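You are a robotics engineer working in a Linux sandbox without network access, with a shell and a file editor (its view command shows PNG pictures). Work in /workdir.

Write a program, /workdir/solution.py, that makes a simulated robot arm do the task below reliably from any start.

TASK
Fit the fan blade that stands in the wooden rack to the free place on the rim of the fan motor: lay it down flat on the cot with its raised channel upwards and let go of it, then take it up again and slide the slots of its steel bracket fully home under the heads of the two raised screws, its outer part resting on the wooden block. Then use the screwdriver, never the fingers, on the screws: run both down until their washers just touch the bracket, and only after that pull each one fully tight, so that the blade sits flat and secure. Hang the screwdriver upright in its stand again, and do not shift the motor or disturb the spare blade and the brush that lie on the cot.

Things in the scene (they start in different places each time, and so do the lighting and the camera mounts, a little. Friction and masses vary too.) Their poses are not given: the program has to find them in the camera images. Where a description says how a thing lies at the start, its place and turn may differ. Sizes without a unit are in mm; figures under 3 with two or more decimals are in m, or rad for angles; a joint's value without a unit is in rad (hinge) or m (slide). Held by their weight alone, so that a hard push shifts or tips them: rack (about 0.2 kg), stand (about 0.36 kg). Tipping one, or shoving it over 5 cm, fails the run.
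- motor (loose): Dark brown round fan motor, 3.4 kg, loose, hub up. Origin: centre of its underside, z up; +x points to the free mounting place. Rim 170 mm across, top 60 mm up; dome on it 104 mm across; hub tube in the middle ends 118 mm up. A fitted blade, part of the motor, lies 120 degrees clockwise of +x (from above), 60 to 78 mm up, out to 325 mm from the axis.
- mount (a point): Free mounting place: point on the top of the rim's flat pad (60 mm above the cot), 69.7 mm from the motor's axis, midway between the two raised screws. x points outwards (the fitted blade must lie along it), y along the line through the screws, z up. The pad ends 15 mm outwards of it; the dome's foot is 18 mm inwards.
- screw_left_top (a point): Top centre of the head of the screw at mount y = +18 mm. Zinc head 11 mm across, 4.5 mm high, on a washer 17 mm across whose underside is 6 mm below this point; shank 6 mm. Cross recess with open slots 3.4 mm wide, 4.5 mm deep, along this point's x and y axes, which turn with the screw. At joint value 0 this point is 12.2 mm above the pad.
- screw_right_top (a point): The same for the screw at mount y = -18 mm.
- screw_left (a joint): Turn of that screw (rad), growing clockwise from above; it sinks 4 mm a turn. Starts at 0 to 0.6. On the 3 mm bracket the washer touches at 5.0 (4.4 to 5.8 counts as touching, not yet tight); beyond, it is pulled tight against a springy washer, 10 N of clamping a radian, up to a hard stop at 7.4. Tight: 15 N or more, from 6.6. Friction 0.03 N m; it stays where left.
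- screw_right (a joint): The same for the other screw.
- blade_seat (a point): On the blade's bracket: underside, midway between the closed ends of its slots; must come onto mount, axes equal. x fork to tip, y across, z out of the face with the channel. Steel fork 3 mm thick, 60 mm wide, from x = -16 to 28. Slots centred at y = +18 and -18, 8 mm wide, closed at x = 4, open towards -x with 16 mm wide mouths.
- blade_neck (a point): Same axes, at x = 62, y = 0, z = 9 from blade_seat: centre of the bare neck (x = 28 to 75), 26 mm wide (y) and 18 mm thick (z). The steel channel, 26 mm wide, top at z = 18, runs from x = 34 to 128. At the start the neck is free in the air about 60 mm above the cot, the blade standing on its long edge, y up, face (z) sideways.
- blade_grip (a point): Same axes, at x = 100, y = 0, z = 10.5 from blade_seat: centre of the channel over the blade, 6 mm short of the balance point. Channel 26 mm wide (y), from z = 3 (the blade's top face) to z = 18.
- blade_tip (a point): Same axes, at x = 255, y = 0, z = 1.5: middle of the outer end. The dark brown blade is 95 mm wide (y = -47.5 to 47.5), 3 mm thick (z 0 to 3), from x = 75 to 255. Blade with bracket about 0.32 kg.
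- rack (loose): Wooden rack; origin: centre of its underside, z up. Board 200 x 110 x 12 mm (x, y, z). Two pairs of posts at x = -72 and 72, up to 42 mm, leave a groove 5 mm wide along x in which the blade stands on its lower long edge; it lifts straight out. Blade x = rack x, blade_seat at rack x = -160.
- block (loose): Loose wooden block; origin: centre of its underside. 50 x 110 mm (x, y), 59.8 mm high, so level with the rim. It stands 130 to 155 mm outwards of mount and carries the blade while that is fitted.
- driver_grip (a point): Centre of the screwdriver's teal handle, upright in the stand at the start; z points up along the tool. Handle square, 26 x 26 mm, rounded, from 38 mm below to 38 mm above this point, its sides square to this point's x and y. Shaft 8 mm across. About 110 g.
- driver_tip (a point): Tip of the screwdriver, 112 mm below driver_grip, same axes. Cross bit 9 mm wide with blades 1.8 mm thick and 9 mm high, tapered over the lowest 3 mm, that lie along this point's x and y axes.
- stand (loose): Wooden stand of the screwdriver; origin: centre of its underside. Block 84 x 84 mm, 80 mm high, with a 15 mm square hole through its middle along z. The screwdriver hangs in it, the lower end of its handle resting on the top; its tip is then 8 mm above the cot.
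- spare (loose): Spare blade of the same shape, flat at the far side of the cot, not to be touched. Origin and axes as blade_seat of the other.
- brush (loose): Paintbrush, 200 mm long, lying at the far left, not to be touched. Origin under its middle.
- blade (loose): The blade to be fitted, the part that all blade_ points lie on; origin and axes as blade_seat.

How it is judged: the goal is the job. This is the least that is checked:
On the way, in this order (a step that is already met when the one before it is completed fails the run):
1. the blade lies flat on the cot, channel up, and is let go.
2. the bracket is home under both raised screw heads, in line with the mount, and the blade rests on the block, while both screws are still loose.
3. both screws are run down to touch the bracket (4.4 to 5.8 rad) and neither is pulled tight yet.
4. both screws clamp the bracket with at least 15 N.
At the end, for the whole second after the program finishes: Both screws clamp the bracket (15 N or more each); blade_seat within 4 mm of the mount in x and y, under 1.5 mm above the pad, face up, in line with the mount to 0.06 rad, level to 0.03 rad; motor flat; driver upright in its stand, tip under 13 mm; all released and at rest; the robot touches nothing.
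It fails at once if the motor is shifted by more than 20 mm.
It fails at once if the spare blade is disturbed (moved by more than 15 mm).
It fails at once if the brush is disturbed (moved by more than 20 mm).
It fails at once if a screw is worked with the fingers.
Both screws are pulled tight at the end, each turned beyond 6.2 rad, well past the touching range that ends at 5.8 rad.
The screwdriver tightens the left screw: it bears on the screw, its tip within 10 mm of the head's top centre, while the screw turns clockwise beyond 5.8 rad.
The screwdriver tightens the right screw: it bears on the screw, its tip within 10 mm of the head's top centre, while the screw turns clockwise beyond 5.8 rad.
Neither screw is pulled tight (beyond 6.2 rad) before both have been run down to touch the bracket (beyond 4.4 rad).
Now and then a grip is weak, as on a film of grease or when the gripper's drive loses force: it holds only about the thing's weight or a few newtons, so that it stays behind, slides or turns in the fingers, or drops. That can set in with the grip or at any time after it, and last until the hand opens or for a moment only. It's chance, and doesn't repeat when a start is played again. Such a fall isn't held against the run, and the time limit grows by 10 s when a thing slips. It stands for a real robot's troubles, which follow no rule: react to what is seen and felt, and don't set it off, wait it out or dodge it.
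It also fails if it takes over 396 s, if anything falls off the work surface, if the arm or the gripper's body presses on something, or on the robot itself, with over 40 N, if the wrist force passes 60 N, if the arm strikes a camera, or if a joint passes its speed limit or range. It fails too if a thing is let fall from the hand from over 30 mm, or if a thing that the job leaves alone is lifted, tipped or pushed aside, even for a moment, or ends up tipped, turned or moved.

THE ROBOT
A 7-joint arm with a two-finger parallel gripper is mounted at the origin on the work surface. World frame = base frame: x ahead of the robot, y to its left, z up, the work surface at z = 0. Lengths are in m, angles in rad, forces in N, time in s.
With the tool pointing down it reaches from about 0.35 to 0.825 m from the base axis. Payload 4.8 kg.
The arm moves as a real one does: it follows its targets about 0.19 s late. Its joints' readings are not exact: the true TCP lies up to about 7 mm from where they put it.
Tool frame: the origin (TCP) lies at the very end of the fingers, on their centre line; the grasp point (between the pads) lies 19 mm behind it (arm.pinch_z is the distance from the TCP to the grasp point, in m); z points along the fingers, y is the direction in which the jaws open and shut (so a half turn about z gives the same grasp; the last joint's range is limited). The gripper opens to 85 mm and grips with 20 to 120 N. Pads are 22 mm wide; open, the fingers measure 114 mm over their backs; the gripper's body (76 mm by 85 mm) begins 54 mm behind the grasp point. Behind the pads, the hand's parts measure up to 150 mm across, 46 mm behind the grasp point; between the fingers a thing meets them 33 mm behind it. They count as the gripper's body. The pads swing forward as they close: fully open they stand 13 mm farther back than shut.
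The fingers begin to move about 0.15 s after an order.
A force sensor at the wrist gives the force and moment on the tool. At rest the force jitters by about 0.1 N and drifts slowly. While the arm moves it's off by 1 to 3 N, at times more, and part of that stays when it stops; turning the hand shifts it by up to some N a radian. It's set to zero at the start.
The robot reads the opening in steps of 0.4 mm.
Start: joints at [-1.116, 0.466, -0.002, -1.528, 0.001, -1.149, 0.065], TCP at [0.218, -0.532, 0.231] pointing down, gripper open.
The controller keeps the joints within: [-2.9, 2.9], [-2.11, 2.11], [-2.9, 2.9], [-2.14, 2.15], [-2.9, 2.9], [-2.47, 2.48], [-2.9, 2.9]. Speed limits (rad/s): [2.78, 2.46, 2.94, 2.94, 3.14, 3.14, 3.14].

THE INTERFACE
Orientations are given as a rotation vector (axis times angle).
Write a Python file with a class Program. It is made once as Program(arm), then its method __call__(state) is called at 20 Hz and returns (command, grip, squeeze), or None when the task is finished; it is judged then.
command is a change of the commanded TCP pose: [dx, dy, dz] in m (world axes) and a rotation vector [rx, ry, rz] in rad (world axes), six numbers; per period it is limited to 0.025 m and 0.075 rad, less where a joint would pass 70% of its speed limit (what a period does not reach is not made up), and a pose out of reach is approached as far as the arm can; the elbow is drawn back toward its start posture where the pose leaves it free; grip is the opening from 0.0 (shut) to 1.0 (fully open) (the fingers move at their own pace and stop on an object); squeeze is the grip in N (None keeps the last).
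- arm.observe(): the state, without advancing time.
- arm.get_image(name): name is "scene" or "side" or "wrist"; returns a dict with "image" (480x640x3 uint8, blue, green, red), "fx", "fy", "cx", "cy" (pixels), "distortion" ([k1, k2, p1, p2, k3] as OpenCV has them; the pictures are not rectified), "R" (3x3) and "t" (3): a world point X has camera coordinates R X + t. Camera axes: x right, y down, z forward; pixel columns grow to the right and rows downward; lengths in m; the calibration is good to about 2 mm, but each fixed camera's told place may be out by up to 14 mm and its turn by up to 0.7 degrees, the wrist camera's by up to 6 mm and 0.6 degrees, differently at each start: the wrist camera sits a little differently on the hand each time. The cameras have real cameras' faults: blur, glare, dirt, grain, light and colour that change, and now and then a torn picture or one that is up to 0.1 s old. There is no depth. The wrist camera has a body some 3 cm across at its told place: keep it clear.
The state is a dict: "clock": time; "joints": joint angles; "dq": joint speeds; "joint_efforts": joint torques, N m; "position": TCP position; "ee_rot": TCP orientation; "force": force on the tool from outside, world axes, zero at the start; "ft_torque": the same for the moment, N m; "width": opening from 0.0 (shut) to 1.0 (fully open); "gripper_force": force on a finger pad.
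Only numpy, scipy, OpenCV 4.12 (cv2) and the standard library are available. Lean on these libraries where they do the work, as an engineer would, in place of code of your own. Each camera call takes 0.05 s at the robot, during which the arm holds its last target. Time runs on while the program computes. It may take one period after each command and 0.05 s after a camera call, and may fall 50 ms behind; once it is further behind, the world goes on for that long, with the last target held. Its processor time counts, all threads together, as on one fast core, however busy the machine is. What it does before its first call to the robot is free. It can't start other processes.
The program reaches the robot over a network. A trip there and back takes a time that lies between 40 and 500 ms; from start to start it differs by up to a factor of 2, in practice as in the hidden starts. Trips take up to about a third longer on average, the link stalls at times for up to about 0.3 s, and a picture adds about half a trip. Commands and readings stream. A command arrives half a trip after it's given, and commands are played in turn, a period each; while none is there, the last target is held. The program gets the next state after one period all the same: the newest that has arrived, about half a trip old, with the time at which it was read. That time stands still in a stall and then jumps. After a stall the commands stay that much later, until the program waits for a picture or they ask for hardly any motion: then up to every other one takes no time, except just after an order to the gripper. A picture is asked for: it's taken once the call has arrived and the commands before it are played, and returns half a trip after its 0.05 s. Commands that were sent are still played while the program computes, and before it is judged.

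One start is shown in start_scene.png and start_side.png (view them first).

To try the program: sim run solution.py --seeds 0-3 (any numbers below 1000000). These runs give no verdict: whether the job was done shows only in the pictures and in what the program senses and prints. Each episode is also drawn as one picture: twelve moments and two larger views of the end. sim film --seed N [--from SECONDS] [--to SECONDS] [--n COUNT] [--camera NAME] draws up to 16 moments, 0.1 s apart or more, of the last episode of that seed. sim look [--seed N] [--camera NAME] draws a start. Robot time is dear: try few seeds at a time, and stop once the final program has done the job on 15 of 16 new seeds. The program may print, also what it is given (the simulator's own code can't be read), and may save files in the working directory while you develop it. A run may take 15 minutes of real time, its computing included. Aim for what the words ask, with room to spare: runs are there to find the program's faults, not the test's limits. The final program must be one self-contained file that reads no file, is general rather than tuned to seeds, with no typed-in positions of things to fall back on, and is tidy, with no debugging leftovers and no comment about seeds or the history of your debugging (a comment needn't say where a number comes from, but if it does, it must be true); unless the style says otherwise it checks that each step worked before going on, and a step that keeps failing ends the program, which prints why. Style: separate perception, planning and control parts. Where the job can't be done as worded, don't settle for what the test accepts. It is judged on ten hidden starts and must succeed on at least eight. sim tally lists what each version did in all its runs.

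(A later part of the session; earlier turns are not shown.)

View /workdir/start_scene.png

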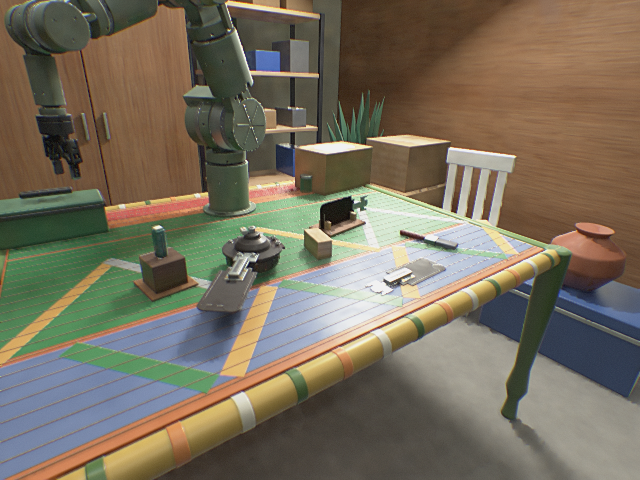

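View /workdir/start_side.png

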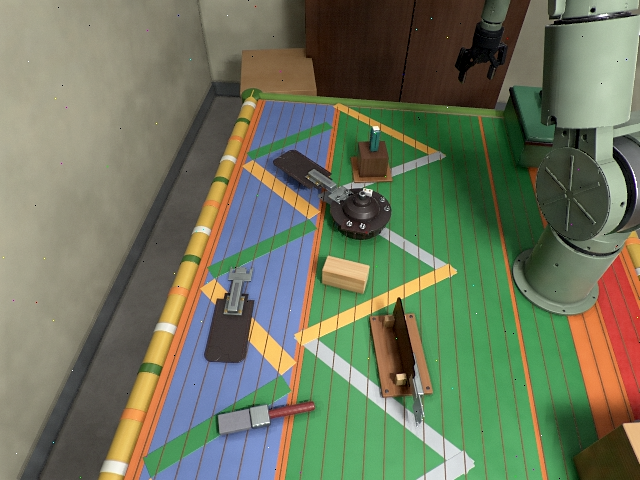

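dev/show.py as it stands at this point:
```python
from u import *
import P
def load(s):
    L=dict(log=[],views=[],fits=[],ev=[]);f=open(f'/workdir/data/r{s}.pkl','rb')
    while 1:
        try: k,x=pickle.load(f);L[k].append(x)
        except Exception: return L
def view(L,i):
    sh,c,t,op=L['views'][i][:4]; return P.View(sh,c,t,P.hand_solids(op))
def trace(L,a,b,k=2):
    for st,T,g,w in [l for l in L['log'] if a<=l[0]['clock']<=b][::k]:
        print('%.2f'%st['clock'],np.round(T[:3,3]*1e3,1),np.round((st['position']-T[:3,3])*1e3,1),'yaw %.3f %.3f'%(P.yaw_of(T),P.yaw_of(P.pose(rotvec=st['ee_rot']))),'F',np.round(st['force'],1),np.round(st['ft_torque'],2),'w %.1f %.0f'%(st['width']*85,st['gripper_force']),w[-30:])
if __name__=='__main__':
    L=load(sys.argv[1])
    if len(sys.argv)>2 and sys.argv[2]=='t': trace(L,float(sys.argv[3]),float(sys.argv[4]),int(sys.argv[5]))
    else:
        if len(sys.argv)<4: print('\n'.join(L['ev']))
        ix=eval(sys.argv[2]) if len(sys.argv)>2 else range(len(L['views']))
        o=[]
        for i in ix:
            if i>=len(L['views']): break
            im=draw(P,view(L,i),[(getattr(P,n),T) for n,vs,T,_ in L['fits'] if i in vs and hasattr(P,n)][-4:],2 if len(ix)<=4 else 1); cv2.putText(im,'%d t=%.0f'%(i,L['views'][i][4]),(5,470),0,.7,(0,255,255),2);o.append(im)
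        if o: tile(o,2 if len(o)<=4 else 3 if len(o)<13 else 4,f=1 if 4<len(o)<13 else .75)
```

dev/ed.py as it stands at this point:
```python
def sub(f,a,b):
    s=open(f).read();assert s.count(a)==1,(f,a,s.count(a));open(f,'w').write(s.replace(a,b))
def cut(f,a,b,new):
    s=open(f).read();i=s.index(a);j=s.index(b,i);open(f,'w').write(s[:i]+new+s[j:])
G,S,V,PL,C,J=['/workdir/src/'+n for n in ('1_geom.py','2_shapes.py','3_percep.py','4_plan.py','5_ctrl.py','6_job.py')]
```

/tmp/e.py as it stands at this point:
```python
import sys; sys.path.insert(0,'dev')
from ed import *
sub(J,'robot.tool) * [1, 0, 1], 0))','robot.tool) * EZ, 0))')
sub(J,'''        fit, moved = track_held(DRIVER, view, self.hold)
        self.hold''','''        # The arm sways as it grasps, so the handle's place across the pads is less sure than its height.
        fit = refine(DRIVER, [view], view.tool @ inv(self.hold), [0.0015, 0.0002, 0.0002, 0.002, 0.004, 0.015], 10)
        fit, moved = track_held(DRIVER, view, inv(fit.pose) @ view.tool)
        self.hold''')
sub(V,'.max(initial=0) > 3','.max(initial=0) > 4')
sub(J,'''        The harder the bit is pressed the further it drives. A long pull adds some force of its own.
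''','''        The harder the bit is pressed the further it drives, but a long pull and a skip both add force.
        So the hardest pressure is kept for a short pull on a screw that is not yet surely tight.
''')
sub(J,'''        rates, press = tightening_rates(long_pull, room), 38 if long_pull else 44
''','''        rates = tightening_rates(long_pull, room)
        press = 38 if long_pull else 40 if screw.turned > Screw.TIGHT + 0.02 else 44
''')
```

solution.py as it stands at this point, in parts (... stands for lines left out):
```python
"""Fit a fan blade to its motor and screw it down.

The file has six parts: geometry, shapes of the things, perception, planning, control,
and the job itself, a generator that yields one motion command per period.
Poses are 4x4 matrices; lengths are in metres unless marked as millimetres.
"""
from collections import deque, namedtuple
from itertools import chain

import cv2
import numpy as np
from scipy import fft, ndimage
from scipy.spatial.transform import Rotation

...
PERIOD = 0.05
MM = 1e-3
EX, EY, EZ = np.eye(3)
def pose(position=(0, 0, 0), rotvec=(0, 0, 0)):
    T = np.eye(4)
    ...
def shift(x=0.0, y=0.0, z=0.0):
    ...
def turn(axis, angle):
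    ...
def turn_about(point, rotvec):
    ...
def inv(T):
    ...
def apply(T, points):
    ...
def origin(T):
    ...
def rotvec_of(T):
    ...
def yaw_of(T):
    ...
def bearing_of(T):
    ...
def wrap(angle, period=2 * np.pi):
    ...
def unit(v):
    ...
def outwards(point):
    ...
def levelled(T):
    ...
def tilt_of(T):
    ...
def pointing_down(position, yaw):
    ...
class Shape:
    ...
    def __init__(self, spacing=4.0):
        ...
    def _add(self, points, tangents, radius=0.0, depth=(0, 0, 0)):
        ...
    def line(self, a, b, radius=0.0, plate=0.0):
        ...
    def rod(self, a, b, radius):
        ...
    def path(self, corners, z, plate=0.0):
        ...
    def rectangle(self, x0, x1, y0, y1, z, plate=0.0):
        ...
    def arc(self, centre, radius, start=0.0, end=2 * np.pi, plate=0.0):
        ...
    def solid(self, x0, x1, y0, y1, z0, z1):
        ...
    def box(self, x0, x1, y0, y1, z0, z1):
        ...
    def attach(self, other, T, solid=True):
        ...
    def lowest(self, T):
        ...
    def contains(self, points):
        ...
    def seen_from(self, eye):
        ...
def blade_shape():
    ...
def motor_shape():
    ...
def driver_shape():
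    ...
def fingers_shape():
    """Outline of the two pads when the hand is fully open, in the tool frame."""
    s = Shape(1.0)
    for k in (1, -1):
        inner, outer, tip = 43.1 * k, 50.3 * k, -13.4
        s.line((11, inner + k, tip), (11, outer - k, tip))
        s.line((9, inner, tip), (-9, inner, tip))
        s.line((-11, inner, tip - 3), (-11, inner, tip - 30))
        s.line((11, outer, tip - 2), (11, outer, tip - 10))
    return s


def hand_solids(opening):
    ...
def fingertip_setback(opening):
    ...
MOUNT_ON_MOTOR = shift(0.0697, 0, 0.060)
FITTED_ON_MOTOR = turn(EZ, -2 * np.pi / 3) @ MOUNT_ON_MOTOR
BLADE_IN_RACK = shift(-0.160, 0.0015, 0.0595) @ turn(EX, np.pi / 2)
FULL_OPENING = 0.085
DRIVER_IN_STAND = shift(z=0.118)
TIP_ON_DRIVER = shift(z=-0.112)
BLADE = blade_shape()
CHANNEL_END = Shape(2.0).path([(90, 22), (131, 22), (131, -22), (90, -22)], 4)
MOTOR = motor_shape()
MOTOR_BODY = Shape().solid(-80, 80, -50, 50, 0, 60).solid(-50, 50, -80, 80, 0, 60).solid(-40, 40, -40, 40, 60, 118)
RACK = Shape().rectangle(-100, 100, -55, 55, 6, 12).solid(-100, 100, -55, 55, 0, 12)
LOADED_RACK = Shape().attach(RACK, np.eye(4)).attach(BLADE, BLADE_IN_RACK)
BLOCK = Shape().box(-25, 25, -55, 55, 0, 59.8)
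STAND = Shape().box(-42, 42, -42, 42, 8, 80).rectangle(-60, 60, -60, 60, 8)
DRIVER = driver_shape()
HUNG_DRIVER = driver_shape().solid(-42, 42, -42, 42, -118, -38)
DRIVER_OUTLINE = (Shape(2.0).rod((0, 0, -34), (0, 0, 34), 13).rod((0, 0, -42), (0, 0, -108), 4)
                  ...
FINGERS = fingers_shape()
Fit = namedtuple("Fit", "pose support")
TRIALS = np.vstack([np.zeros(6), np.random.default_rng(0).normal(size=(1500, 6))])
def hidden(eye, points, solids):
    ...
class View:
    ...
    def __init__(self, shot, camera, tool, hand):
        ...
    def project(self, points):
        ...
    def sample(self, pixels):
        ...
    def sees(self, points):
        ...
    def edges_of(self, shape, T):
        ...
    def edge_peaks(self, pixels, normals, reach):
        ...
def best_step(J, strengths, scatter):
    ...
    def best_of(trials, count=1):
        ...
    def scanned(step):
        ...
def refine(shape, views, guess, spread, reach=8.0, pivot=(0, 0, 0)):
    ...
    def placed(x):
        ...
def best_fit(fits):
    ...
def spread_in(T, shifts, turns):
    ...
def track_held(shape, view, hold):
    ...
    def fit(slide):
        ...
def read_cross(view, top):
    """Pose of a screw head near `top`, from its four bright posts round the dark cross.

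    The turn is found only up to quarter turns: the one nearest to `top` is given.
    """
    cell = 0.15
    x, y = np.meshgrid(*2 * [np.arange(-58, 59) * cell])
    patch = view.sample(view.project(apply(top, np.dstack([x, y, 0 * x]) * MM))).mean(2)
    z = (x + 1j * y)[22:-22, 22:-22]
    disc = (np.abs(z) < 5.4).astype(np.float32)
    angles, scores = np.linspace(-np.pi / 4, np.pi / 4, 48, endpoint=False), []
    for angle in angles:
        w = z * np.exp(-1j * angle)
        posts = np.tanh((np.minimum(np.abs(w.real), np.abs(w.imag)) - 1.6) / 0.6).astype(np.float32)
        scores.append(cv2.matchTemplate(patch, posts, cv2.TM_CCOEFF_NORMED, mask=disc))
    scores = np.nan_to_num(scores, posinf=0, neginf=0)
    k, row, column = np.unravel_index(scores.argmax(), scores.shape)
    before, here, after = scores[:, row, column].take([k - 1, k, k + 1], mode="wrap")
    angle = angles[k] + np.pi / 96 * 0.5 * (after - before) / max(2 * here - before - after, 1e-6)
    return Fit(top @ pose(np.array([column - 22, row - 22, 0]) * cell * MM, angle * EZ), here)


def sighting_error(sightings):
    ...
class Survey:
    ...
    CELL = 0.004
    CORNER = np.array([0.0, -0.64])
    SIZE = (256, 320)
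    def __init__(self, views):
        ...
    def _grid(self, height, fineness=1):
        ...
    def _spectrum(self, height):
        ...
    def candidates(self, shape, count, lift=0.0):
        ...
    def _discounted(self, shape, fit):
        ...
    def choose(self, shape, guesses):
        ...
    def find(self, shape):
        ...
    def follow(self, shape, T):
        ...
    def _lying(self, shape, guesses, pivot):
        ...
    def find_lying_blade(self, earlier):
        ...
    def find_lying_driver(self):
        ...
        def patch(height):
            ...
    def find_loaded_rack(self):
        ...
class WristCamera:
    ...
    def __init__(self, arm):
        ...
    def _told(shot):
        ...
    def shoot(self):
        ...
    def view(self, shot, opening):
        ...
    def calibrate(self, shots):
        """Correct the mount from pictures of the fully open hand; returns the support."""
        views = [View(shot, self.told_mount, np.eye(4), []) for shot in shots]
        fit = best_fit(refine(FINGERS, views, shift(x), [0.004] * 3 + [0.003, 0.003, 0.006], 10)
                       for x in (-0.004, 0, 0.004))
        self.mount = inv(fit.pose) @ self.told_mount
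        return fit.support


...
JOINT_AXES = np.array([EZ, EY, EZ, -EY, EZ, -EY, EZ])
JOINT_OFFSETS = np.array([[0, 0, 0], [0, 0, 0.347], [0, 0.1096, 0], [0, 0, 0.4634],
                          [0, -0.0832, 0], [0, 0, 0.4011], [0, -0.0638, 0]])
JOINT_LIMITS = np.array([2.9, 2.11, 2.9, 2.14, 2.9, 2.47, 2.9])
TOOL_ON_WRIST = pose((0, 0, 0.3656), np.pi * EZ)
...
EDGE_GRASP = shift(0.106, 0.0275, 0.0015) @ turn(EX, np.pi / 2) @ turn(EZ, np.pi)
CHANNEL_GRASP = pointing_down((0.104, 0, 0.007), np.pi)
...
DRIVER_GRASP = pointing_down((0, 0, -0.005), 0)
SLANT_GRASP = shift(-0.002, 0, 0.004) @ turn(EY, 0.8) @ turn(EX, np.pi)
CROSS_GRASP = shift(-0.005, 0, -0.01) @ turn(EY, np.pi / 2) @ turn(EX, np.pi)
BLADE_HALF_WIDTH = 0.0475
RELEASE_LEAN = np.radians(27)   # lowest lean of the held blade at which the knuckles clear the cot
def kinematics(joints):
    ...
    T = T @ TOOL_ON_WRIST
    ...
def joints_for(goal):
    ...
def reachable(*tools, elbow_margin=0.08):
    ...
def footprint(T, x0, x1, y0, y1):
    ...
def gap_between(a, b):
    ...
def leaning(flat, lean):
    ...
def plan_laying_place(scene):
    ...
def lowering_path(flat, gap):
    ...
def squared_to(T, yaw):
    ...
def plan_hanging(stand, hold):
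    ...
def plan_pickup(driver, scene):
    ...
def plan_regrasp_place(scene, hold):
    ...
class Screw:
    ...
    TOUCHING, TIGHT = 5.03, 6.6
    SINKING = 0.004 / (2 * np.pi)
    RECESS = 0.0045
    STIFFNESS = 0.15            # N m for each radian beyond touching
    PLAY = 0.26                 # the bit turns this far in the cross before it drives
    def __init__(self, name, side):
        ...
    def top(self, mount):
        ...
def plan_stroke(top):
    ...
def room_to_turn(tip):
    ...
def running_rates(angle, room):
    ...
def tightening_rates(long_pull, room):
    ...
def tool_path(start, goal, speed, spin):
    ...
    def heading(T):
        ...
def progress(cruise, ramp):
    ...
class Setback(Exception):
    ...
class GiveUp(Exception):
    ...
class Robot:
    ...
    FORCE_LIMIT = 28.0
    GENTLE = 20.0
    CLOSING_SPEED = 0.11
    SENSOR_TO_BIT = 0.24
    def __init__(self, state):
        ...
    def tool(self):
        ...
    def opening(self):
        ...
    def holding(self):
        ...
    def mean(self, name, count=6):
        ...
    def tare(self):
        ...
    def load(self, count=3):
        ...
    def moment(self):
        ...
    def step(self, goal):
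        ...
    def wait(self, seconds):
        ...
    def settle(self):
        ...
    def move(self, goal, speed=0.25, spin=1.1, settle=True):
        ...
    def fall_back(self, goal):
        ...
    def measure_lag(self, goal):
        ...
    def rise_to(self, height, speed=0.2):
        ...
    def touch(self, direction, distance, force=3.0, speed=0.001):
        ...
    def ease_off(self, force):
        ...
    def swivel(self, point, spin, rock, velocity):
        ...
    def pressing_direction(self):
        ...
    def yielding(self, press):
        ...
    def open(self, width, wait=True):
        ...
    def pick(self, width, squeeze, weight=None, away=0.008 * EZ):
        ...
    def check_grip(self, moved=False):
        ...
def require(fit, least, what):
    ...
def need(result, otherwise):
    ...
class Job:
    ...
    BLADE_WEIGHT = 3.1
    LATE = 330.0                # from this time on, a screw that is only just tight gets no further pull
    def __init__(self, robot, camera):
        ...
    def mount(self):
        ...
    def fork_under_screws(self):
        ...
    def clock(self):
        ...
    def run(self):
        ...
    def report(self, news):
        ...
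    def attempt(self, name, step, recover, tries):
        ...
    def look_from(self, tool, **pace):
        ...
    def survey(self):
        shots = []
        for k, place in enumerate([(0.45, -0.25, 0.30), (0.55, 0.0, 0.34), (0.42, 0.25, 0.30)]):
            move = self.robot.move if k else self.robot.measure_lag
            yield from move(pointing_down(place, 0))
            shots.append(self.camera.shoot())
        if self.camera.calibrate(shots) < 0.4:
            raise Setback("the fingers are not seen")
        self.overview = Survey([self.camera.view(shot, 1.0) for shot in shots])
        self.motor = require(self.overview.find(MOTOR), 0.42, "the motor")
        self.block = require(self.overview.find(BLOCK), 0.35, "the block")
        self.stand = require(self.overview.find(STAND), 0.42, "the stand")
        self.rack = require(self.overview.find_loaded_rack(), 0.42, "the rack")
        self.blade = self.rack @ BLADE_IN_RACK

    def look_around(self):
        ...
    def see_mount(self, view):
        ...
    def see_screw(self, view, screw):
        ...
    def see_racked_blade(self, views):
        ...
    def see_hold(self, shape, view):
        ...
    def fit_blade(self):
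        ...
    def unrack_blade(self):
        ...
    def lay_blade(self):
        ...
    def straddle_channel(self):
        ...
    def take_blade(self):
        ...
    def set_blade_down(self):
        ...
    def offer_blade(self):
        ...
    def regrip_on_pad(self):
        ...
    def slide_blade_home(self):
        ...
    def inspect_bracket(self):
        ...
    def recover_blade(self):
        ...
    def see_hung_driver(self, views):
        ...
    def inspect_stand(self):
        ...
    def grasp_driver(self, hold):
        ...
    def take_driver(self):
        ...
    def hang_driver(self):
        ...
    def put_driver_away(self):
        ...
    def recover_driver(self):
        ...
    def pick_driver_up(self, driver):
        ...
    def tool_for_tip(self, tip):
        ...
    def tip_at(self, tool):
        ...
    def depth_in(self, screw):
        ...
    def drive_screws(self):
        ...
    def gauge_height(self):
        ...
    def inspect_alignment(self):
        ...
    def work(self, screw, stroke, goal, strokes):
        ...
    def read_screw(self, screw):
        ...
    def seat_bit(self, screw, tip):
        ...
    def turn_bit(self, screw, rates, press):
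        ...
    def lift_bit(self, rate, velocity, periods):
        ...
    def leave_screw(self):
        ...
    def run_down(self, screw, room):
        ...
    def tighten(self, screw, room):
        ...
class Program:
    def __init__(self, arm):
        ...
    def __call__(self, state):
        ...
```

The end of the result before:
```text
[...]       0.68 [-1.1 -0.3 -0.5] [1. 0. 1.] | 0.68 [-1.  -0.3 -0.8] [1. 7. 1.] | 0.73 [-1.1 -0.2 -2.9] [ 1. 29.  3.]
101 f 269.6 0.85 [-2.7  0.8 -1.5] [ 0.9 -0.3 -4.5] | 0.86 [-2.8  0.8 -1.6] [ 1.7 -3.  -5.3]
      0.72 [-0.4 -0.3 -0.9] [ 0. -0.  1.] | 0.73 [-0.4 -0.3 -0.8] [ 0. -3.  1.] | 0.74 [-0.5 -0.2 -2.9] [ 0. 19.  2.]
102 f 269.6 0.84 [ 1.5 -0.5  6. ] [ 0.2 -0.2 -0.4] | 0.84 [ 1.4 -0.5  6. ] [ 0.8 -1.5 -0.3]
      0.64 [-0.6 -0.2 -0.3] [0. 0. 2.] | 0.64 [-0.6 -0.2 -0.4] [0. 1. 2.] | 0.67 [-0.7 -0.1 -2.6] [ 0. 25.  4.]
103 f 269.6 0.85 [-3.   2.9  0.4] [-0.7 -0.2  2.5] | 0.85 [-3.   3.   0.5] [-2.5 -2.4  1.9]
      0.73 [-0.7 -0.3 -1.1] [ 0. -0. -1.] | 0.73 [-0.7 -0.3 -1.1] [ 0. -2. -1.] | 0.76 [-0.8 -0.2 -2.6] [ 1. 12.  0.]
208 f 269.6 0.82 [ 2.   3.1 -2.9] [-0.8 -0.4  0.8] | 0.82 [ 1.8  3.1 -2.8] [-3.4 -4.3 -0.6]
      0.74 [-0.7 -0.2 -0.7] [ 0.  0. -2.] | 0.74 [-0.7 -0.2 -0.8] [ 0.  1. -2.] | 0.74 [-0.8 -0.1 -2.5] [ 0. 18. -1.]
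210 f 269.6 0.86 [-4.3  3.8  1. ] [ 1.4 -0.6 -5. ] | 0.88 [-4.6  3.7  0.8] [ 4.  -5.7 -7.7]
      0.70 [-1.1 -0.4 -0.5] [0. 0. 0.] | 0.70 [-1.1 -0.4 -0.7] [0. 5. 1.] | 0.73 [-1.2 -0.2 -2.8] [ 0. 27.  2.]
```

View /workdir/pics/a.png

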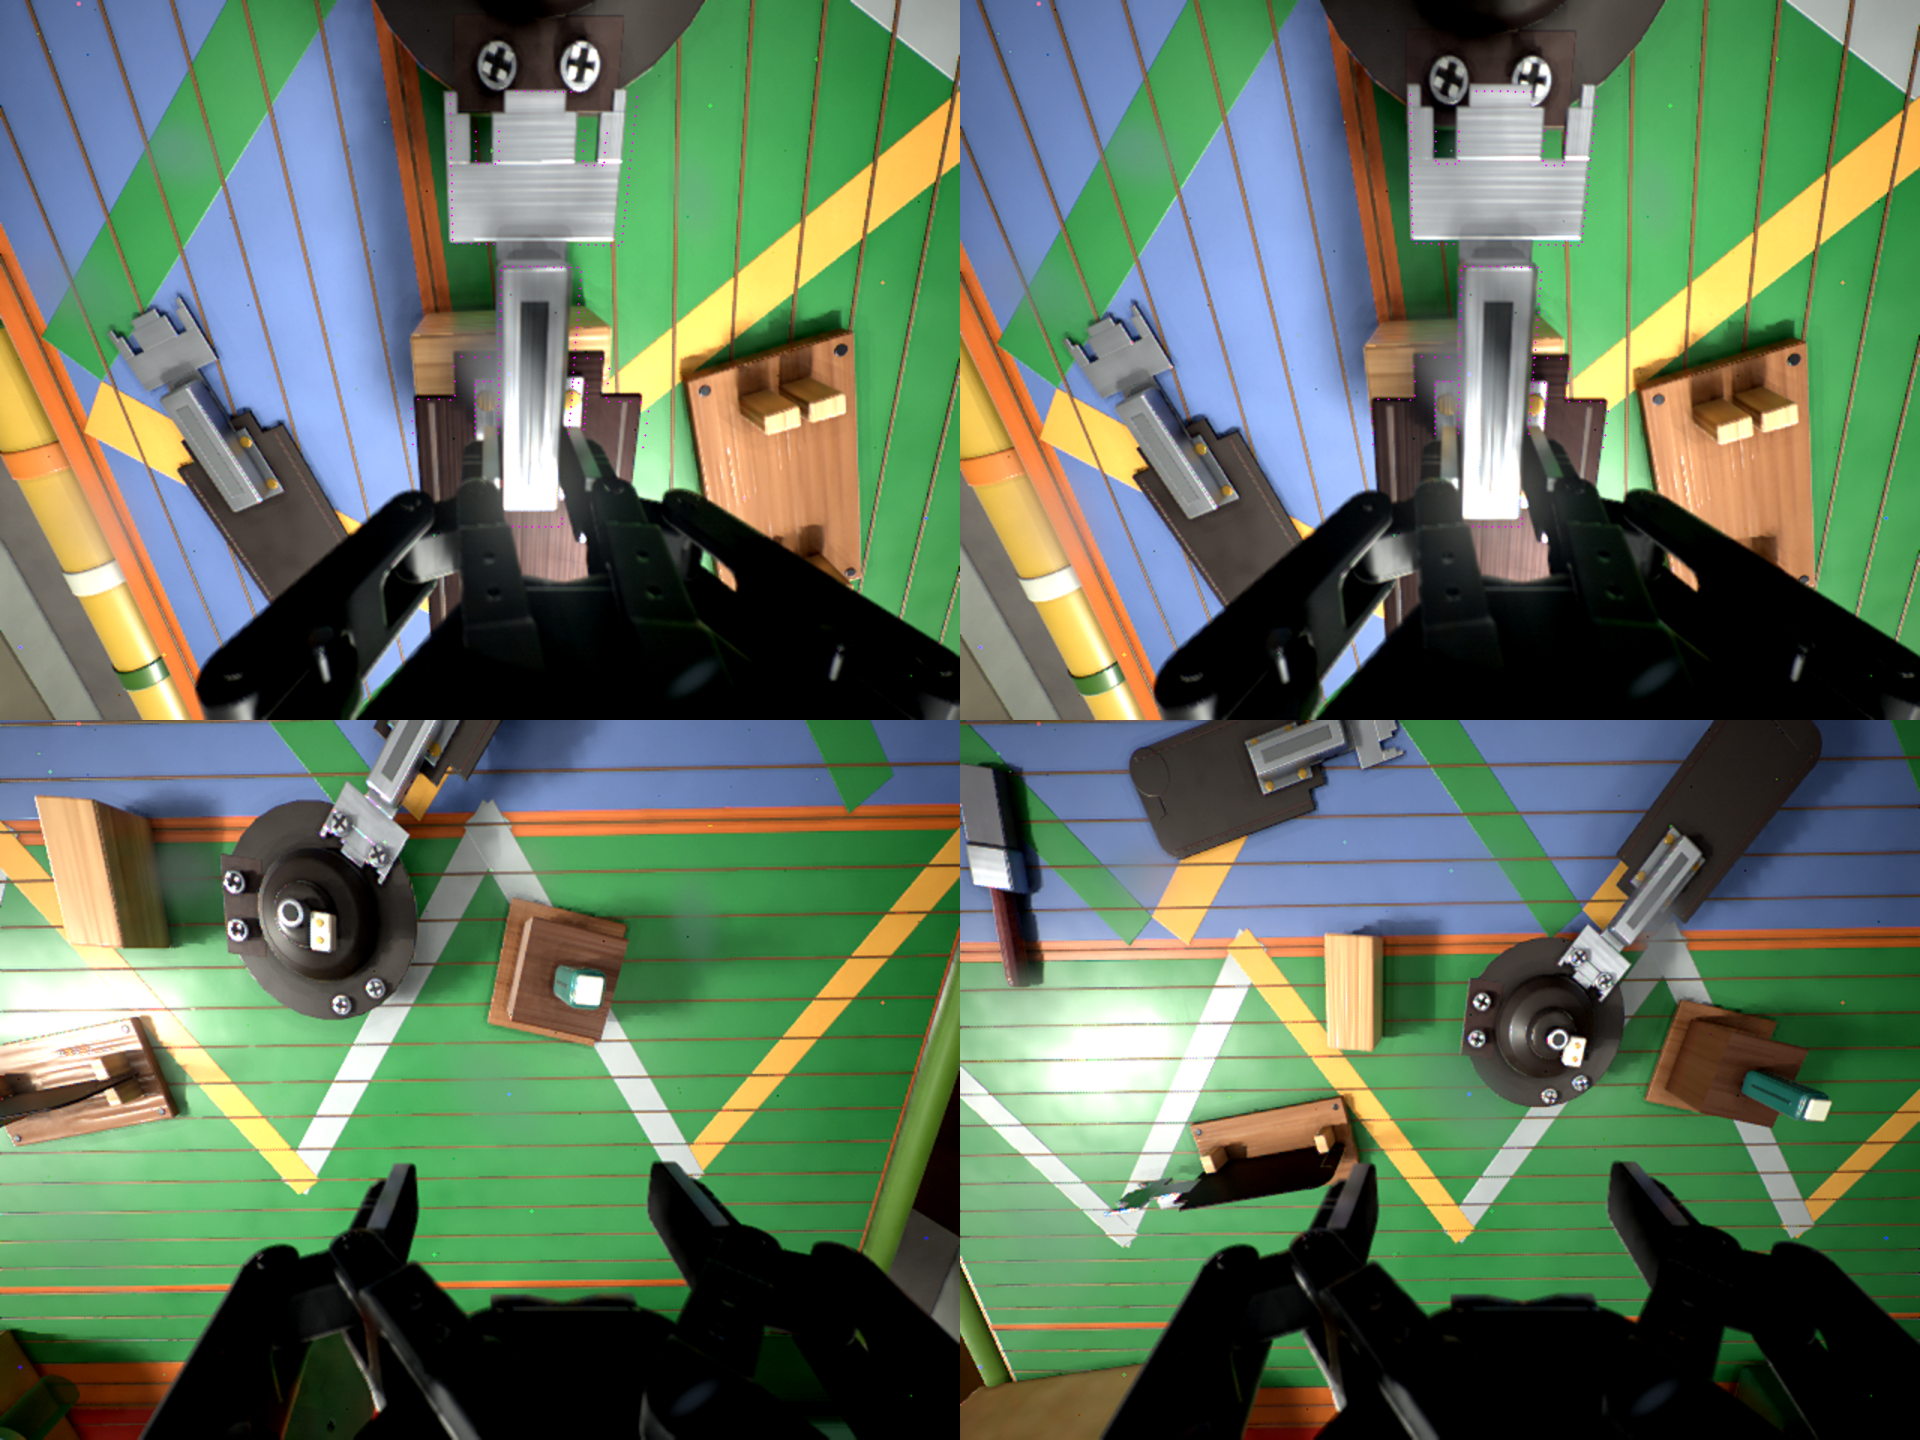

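```bash
cd /workdir/dev; cat > k2.py <<'E'
import show,time
from show import *
from P import *
from itertools import product
ims=[]
for s in 'k307 210'.split():
    L=load(s)
    sh,c,t=L['views'][0][:3]; told=inv(t)@WristCamera._told(sh)
    vs=[View(L['views'][i][0],told,np.eye(4),[]) for i in range(3)]
    t0=time.process_time()
    F=[refine(FINGERS,vs,shift(*x),[.004]*3+[.003,.003,.006],10) for x in product((-.004,0,.004),repeat=3)]
    print(s,time.process_time()-t0)
    for f in sorted(F,key=lambda f:-f.support)[::2]: print('%.2f %s %s'%(f.support,(origin(f.pose)*1e3).round(1),(rotvec_of(f.pose)*1e3).round(1)))
    for T in (told@inv(inv(t)@c),best_fit(F).pose):
        v=vs[0];im=cv2.resize((255*(v.image/255)**.5).astype(np.uint8),None,fx=6,fy=6,interpolation=cv2.INTER_CUBIC)
        for p in v.project(apply(T,FINGERS.points)): cv2.circle(im,tuple(((p+.5)*6).astype(int)),1,(255,0,255),-1)
        ims.append(im[280*6:365*6,215*6:505*6])
cv2.imwrite('/workdir/pics/a.png',np.vstack(ims[:3]))
E
python3 k2.py
```

View /workdir/pics/a.png

```text
k307 3.1473406429999997
0.83 [2.6 6.3 2.2] [ 1.1 -0.6 -6.3]
0.83 [2.6 6.3 2.2] [ 1.  -0.7 -6.4]
0.83 [2.6 6.3 2.2] [ 1.1 -0.6 -6.3]
0.83 [2.6 6.3 2.2] [ 1.1 -0.6 -6.4]
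0.66 [1.9 6.2 1.7] [ 0.2 -0.6 -3.4]
0.60 [0.1 6.1 2.1] [-2.5  0.  10.8]
0.50 [ 5.2  4.5 -1.8] [ 1.4 -0.1 -9.2]
0.40 [-1.7  5.  -0.6] [-0.  -0.1 -0.7]
0.35 [-10.8  -5.2  -4.8] [ 0.4  0.  -1.3]
0.28 [ 7.2 -2.3  2.3] [-0.  -0.1 -1.6]
0.27 [ 7.3 -2.3  2. ] [ 0.1 -0.2 -1.8]
0.23 [-2.1 -4.5 -2.6] [ 0.9  0.2 -2.4]
0.22 [-2.7 -4.9 -1.4] [ 0.7  0.2 -2.2]
0.21 [-6.3 -2.4  4.7] [ 0.4  0.  -2.7]
210 3.007577683
0.86 [-4.3  3.8  1. ] [ 1.5 -0.6 -5.2]
0.86 [-4.3  3.8  1. ] [ 1.4 -0.6 -5. ]
0.86 [-4.3  3.8  1. ] [ 1.5 -0.5 -5.1]
0.86 [-4.3  3.8  1. ] [ 1.5 -0.5 -4.9]
0.86 [-4.3  3.8  1. ] [ 1.4 -0.6 -5. ]
0.86 [-4.3  3.8  1. ] [ 1.4 -0.5 -4.9]
0.86 [-4.3  3.8  1. ] [ 1.4 -0.5 -4.9]
0.86 [-4.3  3.8  1. ] [ 1.5 -0.5 -4.9]
0.57 [  6.3  -2.  -11.7] [-1.   0.1  4.1]
0.57 [  6.3  -2.  -11.8] [-0.9  0.1  3.9]
0.44 [ 6.3 -2.1 -0.4] [ 0.   0.  -0.9]
0.43 [ 6.3 -2.2 -0.2] [ 0.1 -0.1 -0.9]
0.41 [ -5.4  -1.1 -10.2] [ 0.3 -0.  -1.5]
0.26 [-4.3 -5.6 -1.1] [ 0.1 -0.  -0.4]
```

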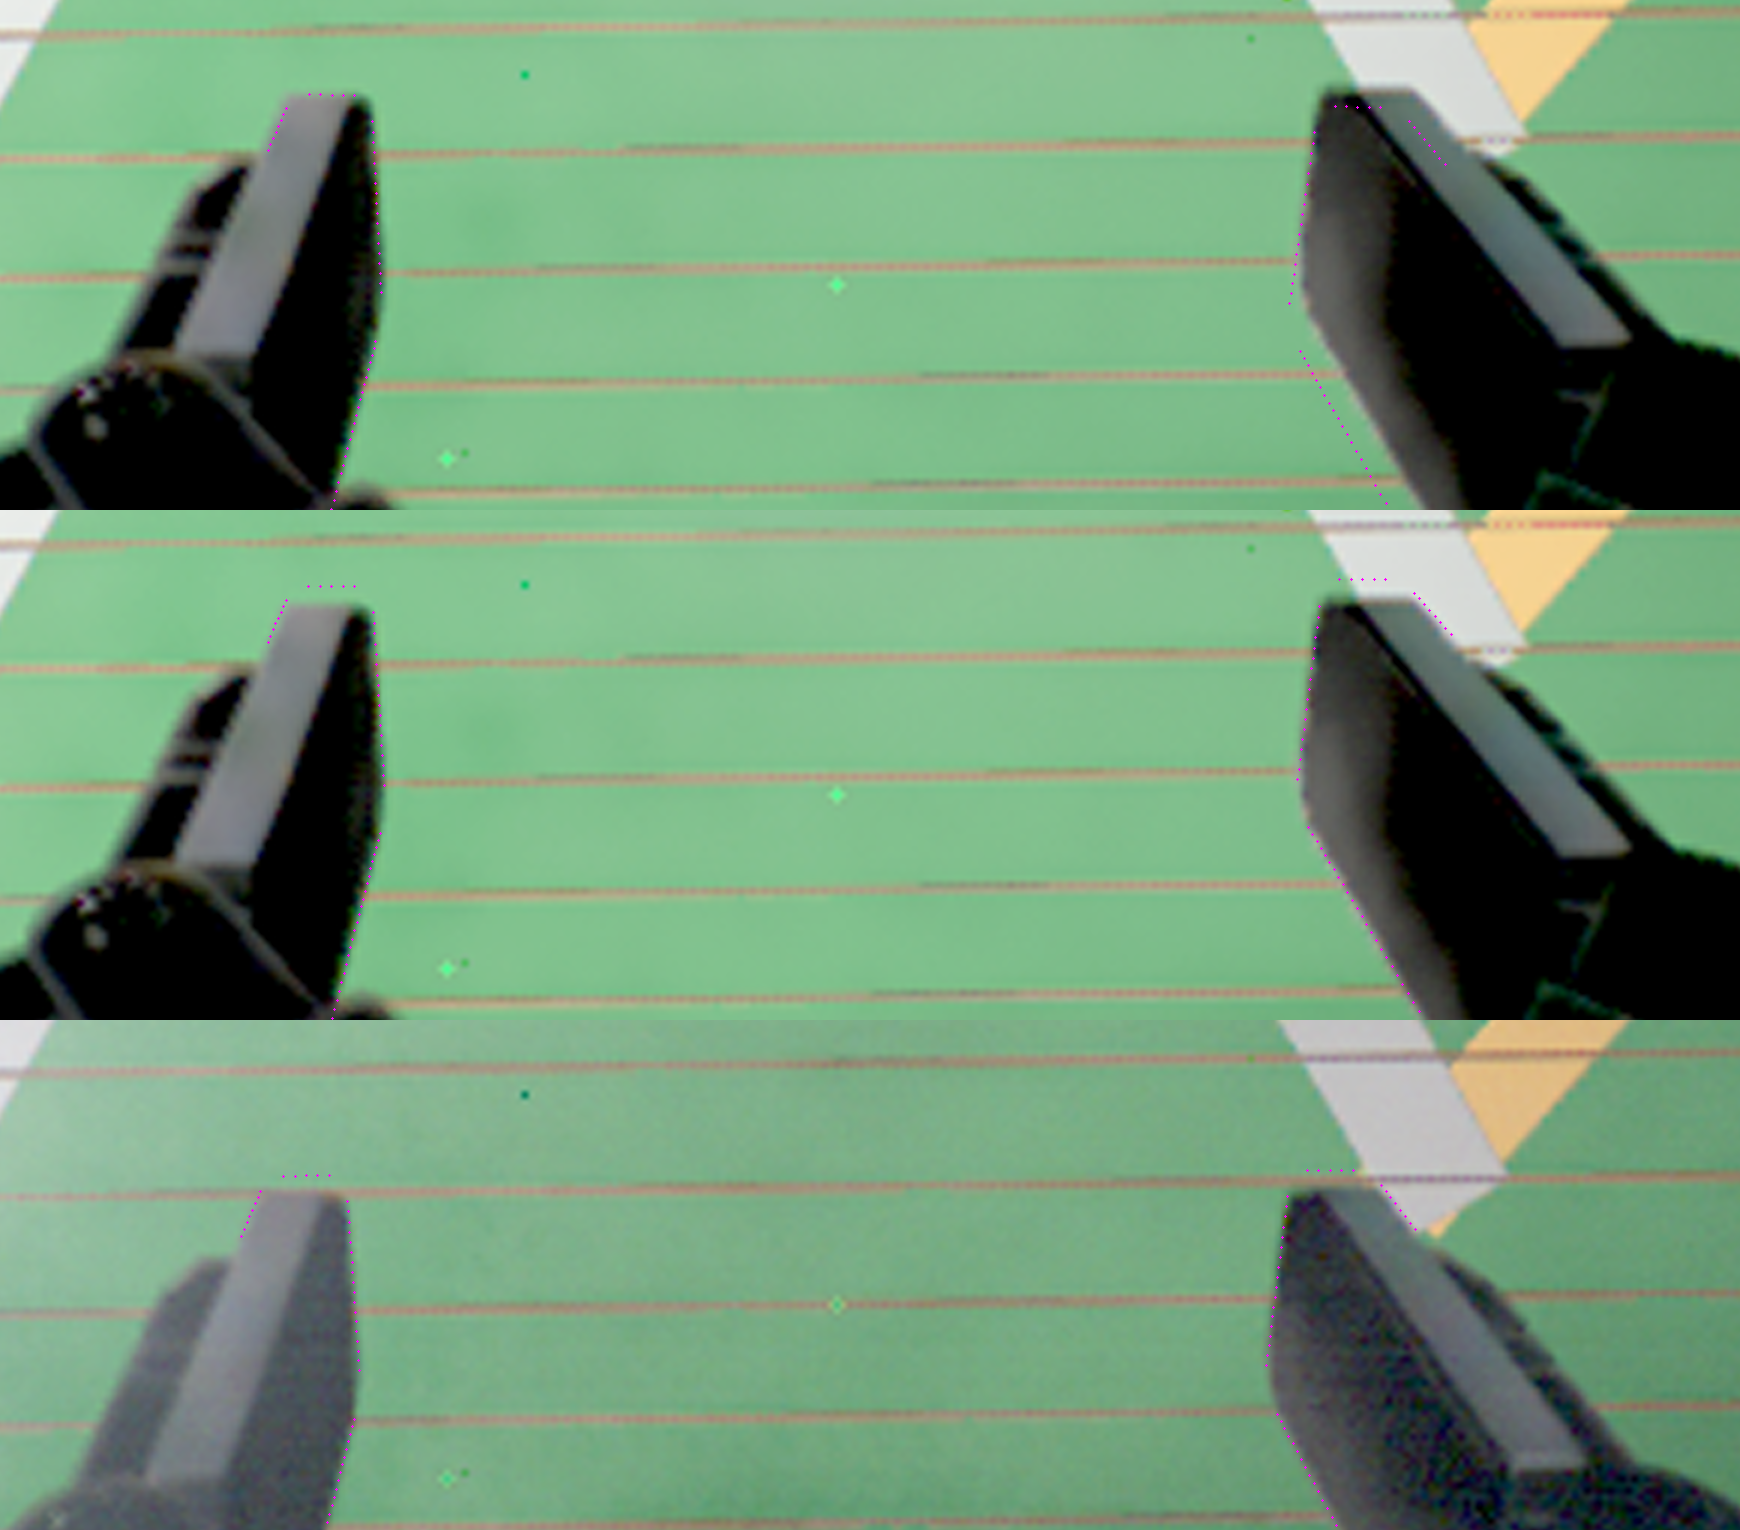

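```bash
cd /workdir/dev; cat > k3.py <<'E'
import show,time
from show import *
from P import *
from itertools import product
def fs(x,full=True):
    s = Shape(1.0)
    for k in (1, -1):
        inner, outer, tip = 43.1 * k, 50.3 * k, -13.4
        s.line((x, inner + k, tip), (x, outer - k, tip))
        if full:
          s.line((9, inner, tip), (-9, inner, tip))
          s.line((-11, inner, tip - 3), (-11, inner, tip - 30))
          s.line((11, outer, tip - 2), (11, outer, tip - 10))
    return s
D=[];sp=[.004]*3+[.003,.003,.006]
for s in 'k307 e1 e2 f4 f5 g6 g7 j8 j10 9 11 12 13 101 102 103 208 210'.split():
    L=load(s); sh,c,t=L['views'][0][:3]; told=inv(t)@WristCamera._told(sh)
    vs=[View(L['views'][i][0],told,np.eye(4),[]) for i in range(3)]
    f=best_fit(refine(FINGERS,vs,shift(*x),sp,10) for x in product((-.004,0,.004),repeat=2))
    xs=np.arange(8.5,11,.1);x=xs[np.argmax([refine(fs(x,0),vs,f.pose,[1e-6]*6,3).support for x in xs])];D.append((s,vs,f,x))
X=np.round(np.median([d[3] for d in D]),1);print(X,np.round([d[3] for d in D],1));F=fs(X);rng=np.random.default_rng(0)
for s,vs,f,_ in D:
    G=[refine(F,vs,shift(*x),sp,10) for x in product((-.004,0,.004),repeat=2)];g=best_fit(G);d=inv(f.pose)@g.pose
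    hard=[]
    for k in range(3):
        T=g.pose@pose(unit(rng.normal(size=3))*.0075,unit(rng.normal(size=3))*.01)
        hard.append(sum(refine(F,vs,T@shift(*x),sp,10).support>g.support-.01 for x in product((-.004,0,.004),repeat=2)))
    print(s,'%.2f -> %.2f'%(f.support,g.support),(origin(d)*1e3).round(2),(rotvec_of(d)*1e3).round(1),'hits',sum(h.support>g.support-.01 for h in G),'worst-case hits',np.array(hard))
E
python3 k3.py
```

```text
9.5 [ 9.3  9.5 10.   9.6 10.2  9.6  9.3  9.2  9.5  9.5  9.6  9.8  9.3  9.3  9.5  9.4  9.3  9.4]
k307 0.83 -> 0.89 [-0.06 -0.01 -0.07] [ 0.1 -0.2 -0.7] hits 3 worst-case hits [7 3 5]
e1 0.88 -> 0.93 [0.03 0.01 0.03] [0.  0.  0.8] hits 6 worst-case hits [3 0 4]
e2 0.84 -> 0.90 [0.13 0.02 0.25] [-0.2  0.2  0.9] hits 6 worst-case hits [3 3 4]
f4 0.85 -> 0.92 [0.02 0.   0.03] [-0.1 -0.1  0.5] hits 9 worst-case hits [6 5 5]
f5 0.83 -> 0.90 [0.22 0.04 0.43] [-0.4  0.3  2.6] hits 7 worst-case hits [6 3 5]
g6 0.80 -> 0.87 [ 0.02 -0.01  0.1 ] [ 0.   0.1 -0.4] hits 6 worst-case hits [3 5 3]
g7 0.85 -> 0.93 [-0.07 -0.01 -0.09] [-0.  -0.3 -0.4] hits 9 worst-case hits [6 5 4]
j8 0.80 -> 0.85 [-0.06  0.02 -0.11] [ 0.1 -0.1  1.1] hits 8 worst-case hits [6 3 4]
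j10 0.84 -> 0.92 [-0.    0.   -0.01] [0.  0.  0.2] hits 5 worst-case hits [7 6 0]
9 0.85 -> 0.92 [-0.01 -0.    0.  ] [-0.  -0.1 -0.4] hits 6 worst-case hits [8 5 7]
11 0.83 -> 0.91 [ 0.04 -0.    0.07] [-0.1  0.  -0. ] hits 7 worst-case hits [4 4 0]
12 0.84 -> 0.90 [0.09 0.02 0.14] [-0.1  0.2  1.2] hits 9 worst-case hits [6 1 3]
13 0.84 -> 0.91 [-0.04  0.02 -0.09] [ 0.1 -0.2  1.2] hits 6 worst-case hits [0 0 3]
101 0.86 -> 0.92 [-0.06  0.   -0.11] [ 0.  -0.2  0.2] hits 8 worst-case hits [5 0 3]
102 0.84 -> 0.90 [0.   0.   0.01] [ 0.  0. -0.] hits 7 worst-case hits [5 4 4]
103 0.85 -> 0.92 [-0.01  0.   -0.03] [-0.  -0.   0.3] hits 6 worst-case hits [4 0 7]
208 0.82 -> 0.86 [-0.08  0.03 -0.12] [ 0.1 -0.4  2. ] hits 6 worst-case hits [2 4 3]
210 0.86 -> 0.92 [0.02 0.01 0.02] [-0.  -0.   0.4] hits 5 worst-case hits [3 4 6]
```

```bash
cd /workdir && cat > /tmp/e.py <<'E'
import sys; sys.path.insert(0,'dev')
from ed import *
sub(S,'s.line((11, inner + k, tip), (11, outer - k, tip))','s.line((9.5, inner + k, tip), (9.5, outer - k, tip))')
sub(G,'import chain','import chain, product')
cut(V,'''        fit = best_fit(refine(FINGERS''','''        self.mount = inv(fit.pose)''','''        fit = Fit(np.eye(4), 0.0)
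        for step, reach in ((0.003, 14), (0.001, 8)):
            fit = best_fit(refine(FINGERS, views, fit.pose @ pose(offset), [0.004] * 3 + [0.003, 0.003, 0.006], reach)
                           for offset in product((-step, step), repeat=3))
''')
sub(V,'''    cell = 0.15
    x, y = np.meshgrid(*2 * [np.arange(-58, 59) * cell])
''','''    cell, reach = 0.15, 40      # millimetres, cells
    x, y = np.meshgrid(*2 * [np.arange(-36 - reach, 37 + reach) * cell])
''')
sub(V,'[22:-22, 22:-22]','[reach:-reach, reach:-reach]')
sub(V,'column - 22, row - 22','column - reach, row - reach')
sub(J,'calibrate(shots) < 0.4','calibrate(shots) < 0.6')
E
python3 /tmp/e.py; cat src/[1-9]*.py > solution.py; cp solution.py dev/P.py; awk 'length>120' solution.py; cd dev; cat > k4.py <<'E'
import show,time,v27
from show import *
from P import *
rng=np.random.default_rng(0)
for s in 'k307 e1 e2 f4 f5 g6 g7 j8 j10 9 11 12 13 101 102 103 208 210'.split():
    L=load(s); sh,c,t=L['views'][0][:3]; told=inv(t)@WristCamera._told(sh); shots=[L['views'][i][0] for i in range(3)]
    w=WristCamera.__new__(WristCamera);w.told_mount=told;t0=time.process_time();sup=w.calibrate(shots);t0=time.process_time()-t0;m=w.mount;o=[]
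    for k in range(5):
        w.told_mount=pose(unit(rng.normal(size=3))*.0075,unit(rng.normal(size=3))*.01)@m;o.append(w.calibrate(shots))
    dif=[];t1=time.process_time()
    for n,vs,T,su in L['fits']:
        if n=='cross':
            v=show.view(L,vs[0]);f=read_cross(v,T@pose(unit(rng.normal(size=3)*[1,1,0])*.002));dif.append((np.linalg.norm(origin(f.pose)-origin(T))*1e3,abs(yaw_of(inv(T)@f.pose)),-f.support))
    print(s,'%.2f %.1fs'%(sup,t0),(origin(m@inv(inv(t)@c))*1e3).round(2),np.round(o,2),'cross',np.max(dif,0).round(3) if dif else '', '%.2f'%((time.process_time()-t1)/max(1,len(dif))))
E
python3 k4.py
```

```text
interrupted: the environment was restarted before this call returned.
```

Call bash:
```json
{"restart": true}
```

```bash
cd /workdir; ls -l solution.py dev/v2*.py; diff dev/v27.py solution.py; cat src/[1-9]*.py | cmp - solution.py && echo src_matches; python3 -c "import solution" && echo imports; timeout 20 sim tally | tail -7
```

```text
-rw-r--r-- 1 agent agent 69742 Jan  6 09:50 dev/v23.py
-rw-r--r-- 1 agent agent 70056 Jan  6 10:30 dev/v25.py
-rw-r--r-- 1 agent agent 70441 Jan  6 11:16 dev/v27.py
-rw-r--r-- 1 agent agent 70656 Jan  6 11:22 solution.py
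8c8
< from itertools import chain
---
> from itertools import chain, product
225c225
<         s.line((11, inner + k, tip), (11, outer - k, tip))
---
>         s.line((9.5, inner + k, tip), (9.5, outer - k, tip))
427,428c427,428
<     cell = 0.15
<     x, y = np.meshgrid(*2 * [np.arange(-58, 59) * cell])
---
>     cell, reach = 0.15, 40      # millimetres, cells
>     x, y = np.meshgrid(*2 * [np.arange(-36 - reach, 37 + reach) * cell])
430c430
<     z = (x + 1j * y)[22:-22, 22:-22]
---
>     z = (x + 1j * y)[reach:-reach, reach:-reach]
441c441
<     return Fit(top @ pose(np.array([column - 22, row - 22, 0]) * cell * MM, angle * EZ), here)
---
>     return Fit(top @ pose(np.array([column - reach, row - reach, 0]) * cell * MM, angle * EZ), here)
591,592c591,594
<         fit = best_fit(refine(FINGERS, views, shift(x), [0.004] * 3 + [0.003, 0.003, 0.006], 10)
<                        for x in (-0.004, 0, 0.004))
---
>         fit = Fit(np.eye(4), 0.0)
>         for step, reach in ((0.003, 14), (0.001, 8)):
>             fit = best_fit(refine(FINGERS, views, fit.pose @ pose(offset), [0.004] * 3 + [0.003, 0.003, 0.006], reach)
>                            for offset in product((-step, step), repeat=3))
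1045c1047
<         if self.camera.calibrate(shots) < 0.4:
---
>         if self.camera.calibrate(shots) < 0.6:
src_matches
imports
version 23, solution.py: 6 runs, on seeds 100-105; peak wrist force 47 N, highest fall 1 mm, largest shift of a thing to be left alone 2 mm
version 24, dev/run.py: 3 runs, on seeds 101-103; peak wrist force 49 N, highest fall 1 mm, largest shift of a thing to be left alone 2 mm
version 25, solution.py: 11 runs, on seeds 200-210; peak wrist force 55 N, highest fall 77 mm, largest shift of a thing to be left alone 1 mm
version 26, dev/run.py: 2 runs, on seeds 208,210; peak wrist force 44 N, highest fall 1 mm, largest shift of a thing to be left alone 1 mm
version 27, solution.py: 8 runs, on seeds 300-307; peak wrist force 50 N, highest fall 4 mm, largest shift of a thing to be left alone 2 mm
version 28, dev/run.py: 1 runs, on seeds 307; peak wrist force 18 N, highest fall 0 mm, largest shift of a thing to be left alone 2 mm
The program as it stands hasn't run.
```

```bash
cd /workdir; cp solution.py dev/v29.py; cp dev/v25.py solution.py
left=$(( $(date -d '11:38:30' +%s) - $(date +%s) )); [ $left -gt 570 ] && left=570; echo "budget $left s"
if [ $left -gt 380 ]; then
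  timeout $left sim run dev/v29.py --seeds 307-309 > dev/new.txt 2>&1 &
  timeout $left sim run solution.py --seeds 307 > dev/old.txt 2>&1 &
  wait
  for f in new old; do echo "== $f"; grep -v printed: dev/$f.txt | sed 's/(forces smoothed.*limit)//'; done
fi; timeout 10 sim tally | tail -6
```

```text
budget 493 s
== new
seed 307: ran (284.17 s, 5.59 s of it while the program computed)
  peaks : {'wrist_N': 41.32, 'joint_speed': 0.47}
    203 s, blade seated to 2.4 mm and 0.004 rad, left screw at 5.08 rad, right screw at 5.06 rad
    251 s, blade seated to 2.4 mm and 0.003 rad, left screw at 6.91 rad, right screw at 6.85 rad
    282 s, done, screwdriver in its stand, left screw at 6.91 rad, right screw at 6.85 rad
seed 308: ran (286.77 s, 7.2 s of it while the program computed)
  peaks : {'wrist_N': 44.96, 'joint_speed': 0.46}
    207 s, blade seated to 0.4 mm and 0.002 rad, left screw at 5.06 rad, right screw at 5.05 rad
    255 s, blade seated to 0.4 mm and 0.003 rad, left screw at 6.73 rad, right screw at 6.73 rad
    284 s, done, screwdriver in its stand, left screw at 6.73 rad, right screw at 6.73 rad
seed 309: ran (275.02 s, 7.25 s of it while the program computed)
  peaks : {'wrist_N': 45.24, 'joint_speed': 0.46}
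    196 s, blade seated to 0.7 mm and 0.002 rad, left screw at 5.05 rad, right screw at 5.03 rad
    243 s, blade seated to 0.8 mm and 0.001 rad, left screw at 6.94 rad, right screw at 6.84 rad
    273 s, done, screwdriver in its stand, left screw at 6.94 rad, right screw at 6.84 rad
seed 307 drawn, picture: /workdir/pics/film_93_307.png
seed 308 drawn, picture: /workdir/pics/film_93_308.png
seed 309 drawn, picture: /workdir/pics/film_93_309.png
3 run
== old
seed 307: ran (362.42 s, 5.94 s of it while the program computed)
  peaks : {'wrist_N': 45.42, 'joint_speed': 0.47}
    116 s, driving the screws: the left screw is not seen
    135 s, driving the screws: the left screw is not seen
    155 s, driving the screws: the left screw is not seen
    174 s, driving the screws: the left screw is not seen
    280 s, blade seated to 2.2 mm and 0.003 rad, left screw at 5.05 rad, right screw at 5.04 rad
    328 s, blade seated to 2.2 mm and 0.002 rad, left screw at 6.95 rad, right screw at 6.95 rad
    360 s, done, screwdriver in its stand, left screw at 6.95 rad, right screw at 6.95 rad
seed 307 drawn, picture: /workdir/pics/film_91_307.png
1 run
version 24, dev/run.py: 3 runs, on seeds 101-103; peak wrist force 49 N, highest fall 1 mm, largest shift of a thing to be left alone 2 mm
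version 25, solution.py as it stands: 12 runs, on seeds 200-210,307; peak wrist force 55 N, highest fall 77 mm, largest shift of a thing to be left alone 3 mm
version 26, dev/run.py: 2 runs, on seeds 208,210; peak wrist force 44 N, highest fall 1 mm, largest shift of a thing to be left alone 1 mm
version 27, solution.py: 8 runs, on seeds 300-307; peak wrist force 50 N, highest fall 4 mm, largest shift of a thing to be left alone 2 mm
version 28, dev/run.py: 1 runs, on seeds 307; peak wrist force 18 N, highest fall 0 mm, largest shift of a thing to be left alone 2 mm
version 29, dev/v29.py: 3 runs, on seeds 307-309; peak wrist force 45 N, highest fall 1 mm, largest shift of a thing to be left alone 1 mm
```

```bash
cd /workdir; cmp solution.py dev/v25.py && echo same; python3 -c "import solution" && echo imports; grep -niE "seed|debug|dbg|pickle|todo|print\(" solution.py; awk 'length>120' solution.py
```

```text
same
imports
648:def footprint(T, x0, x1, y0, y1):
665:    taken = [footprint(scene.rack, -0.1, 0.1, -0.055, 0.055), footprint(scene.block, -0.03, 0.03, -0.06, 0.06),
666:             footprint(scene.motor, -0.09, 0.09, -0.09, 0.09), footprint(scene.stand, -0.06, 0.06, -0.06, 0.06),
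667:             footprint(np.eye(4), -1, 0.07, -1, 1)]     # the cluttered strip in which the robot stands
673:        needed = [footprint(flat, -0.02, 0.26, -0.05, 0.05), footprint(flat, 0.07, 0.14, 0, 0.11)]
1019:        print(f"{self.clock:.0f} s", news, *(f"{s.name} screw at {s.turned:.2f} rad" for s in self.screws), sep=", ")
1028:                print(f"{self.clock:.0f} s, {name}: {reason}")
1493:            print(f"Stopped at {state['clock']:.0f} s: {reason}")
```

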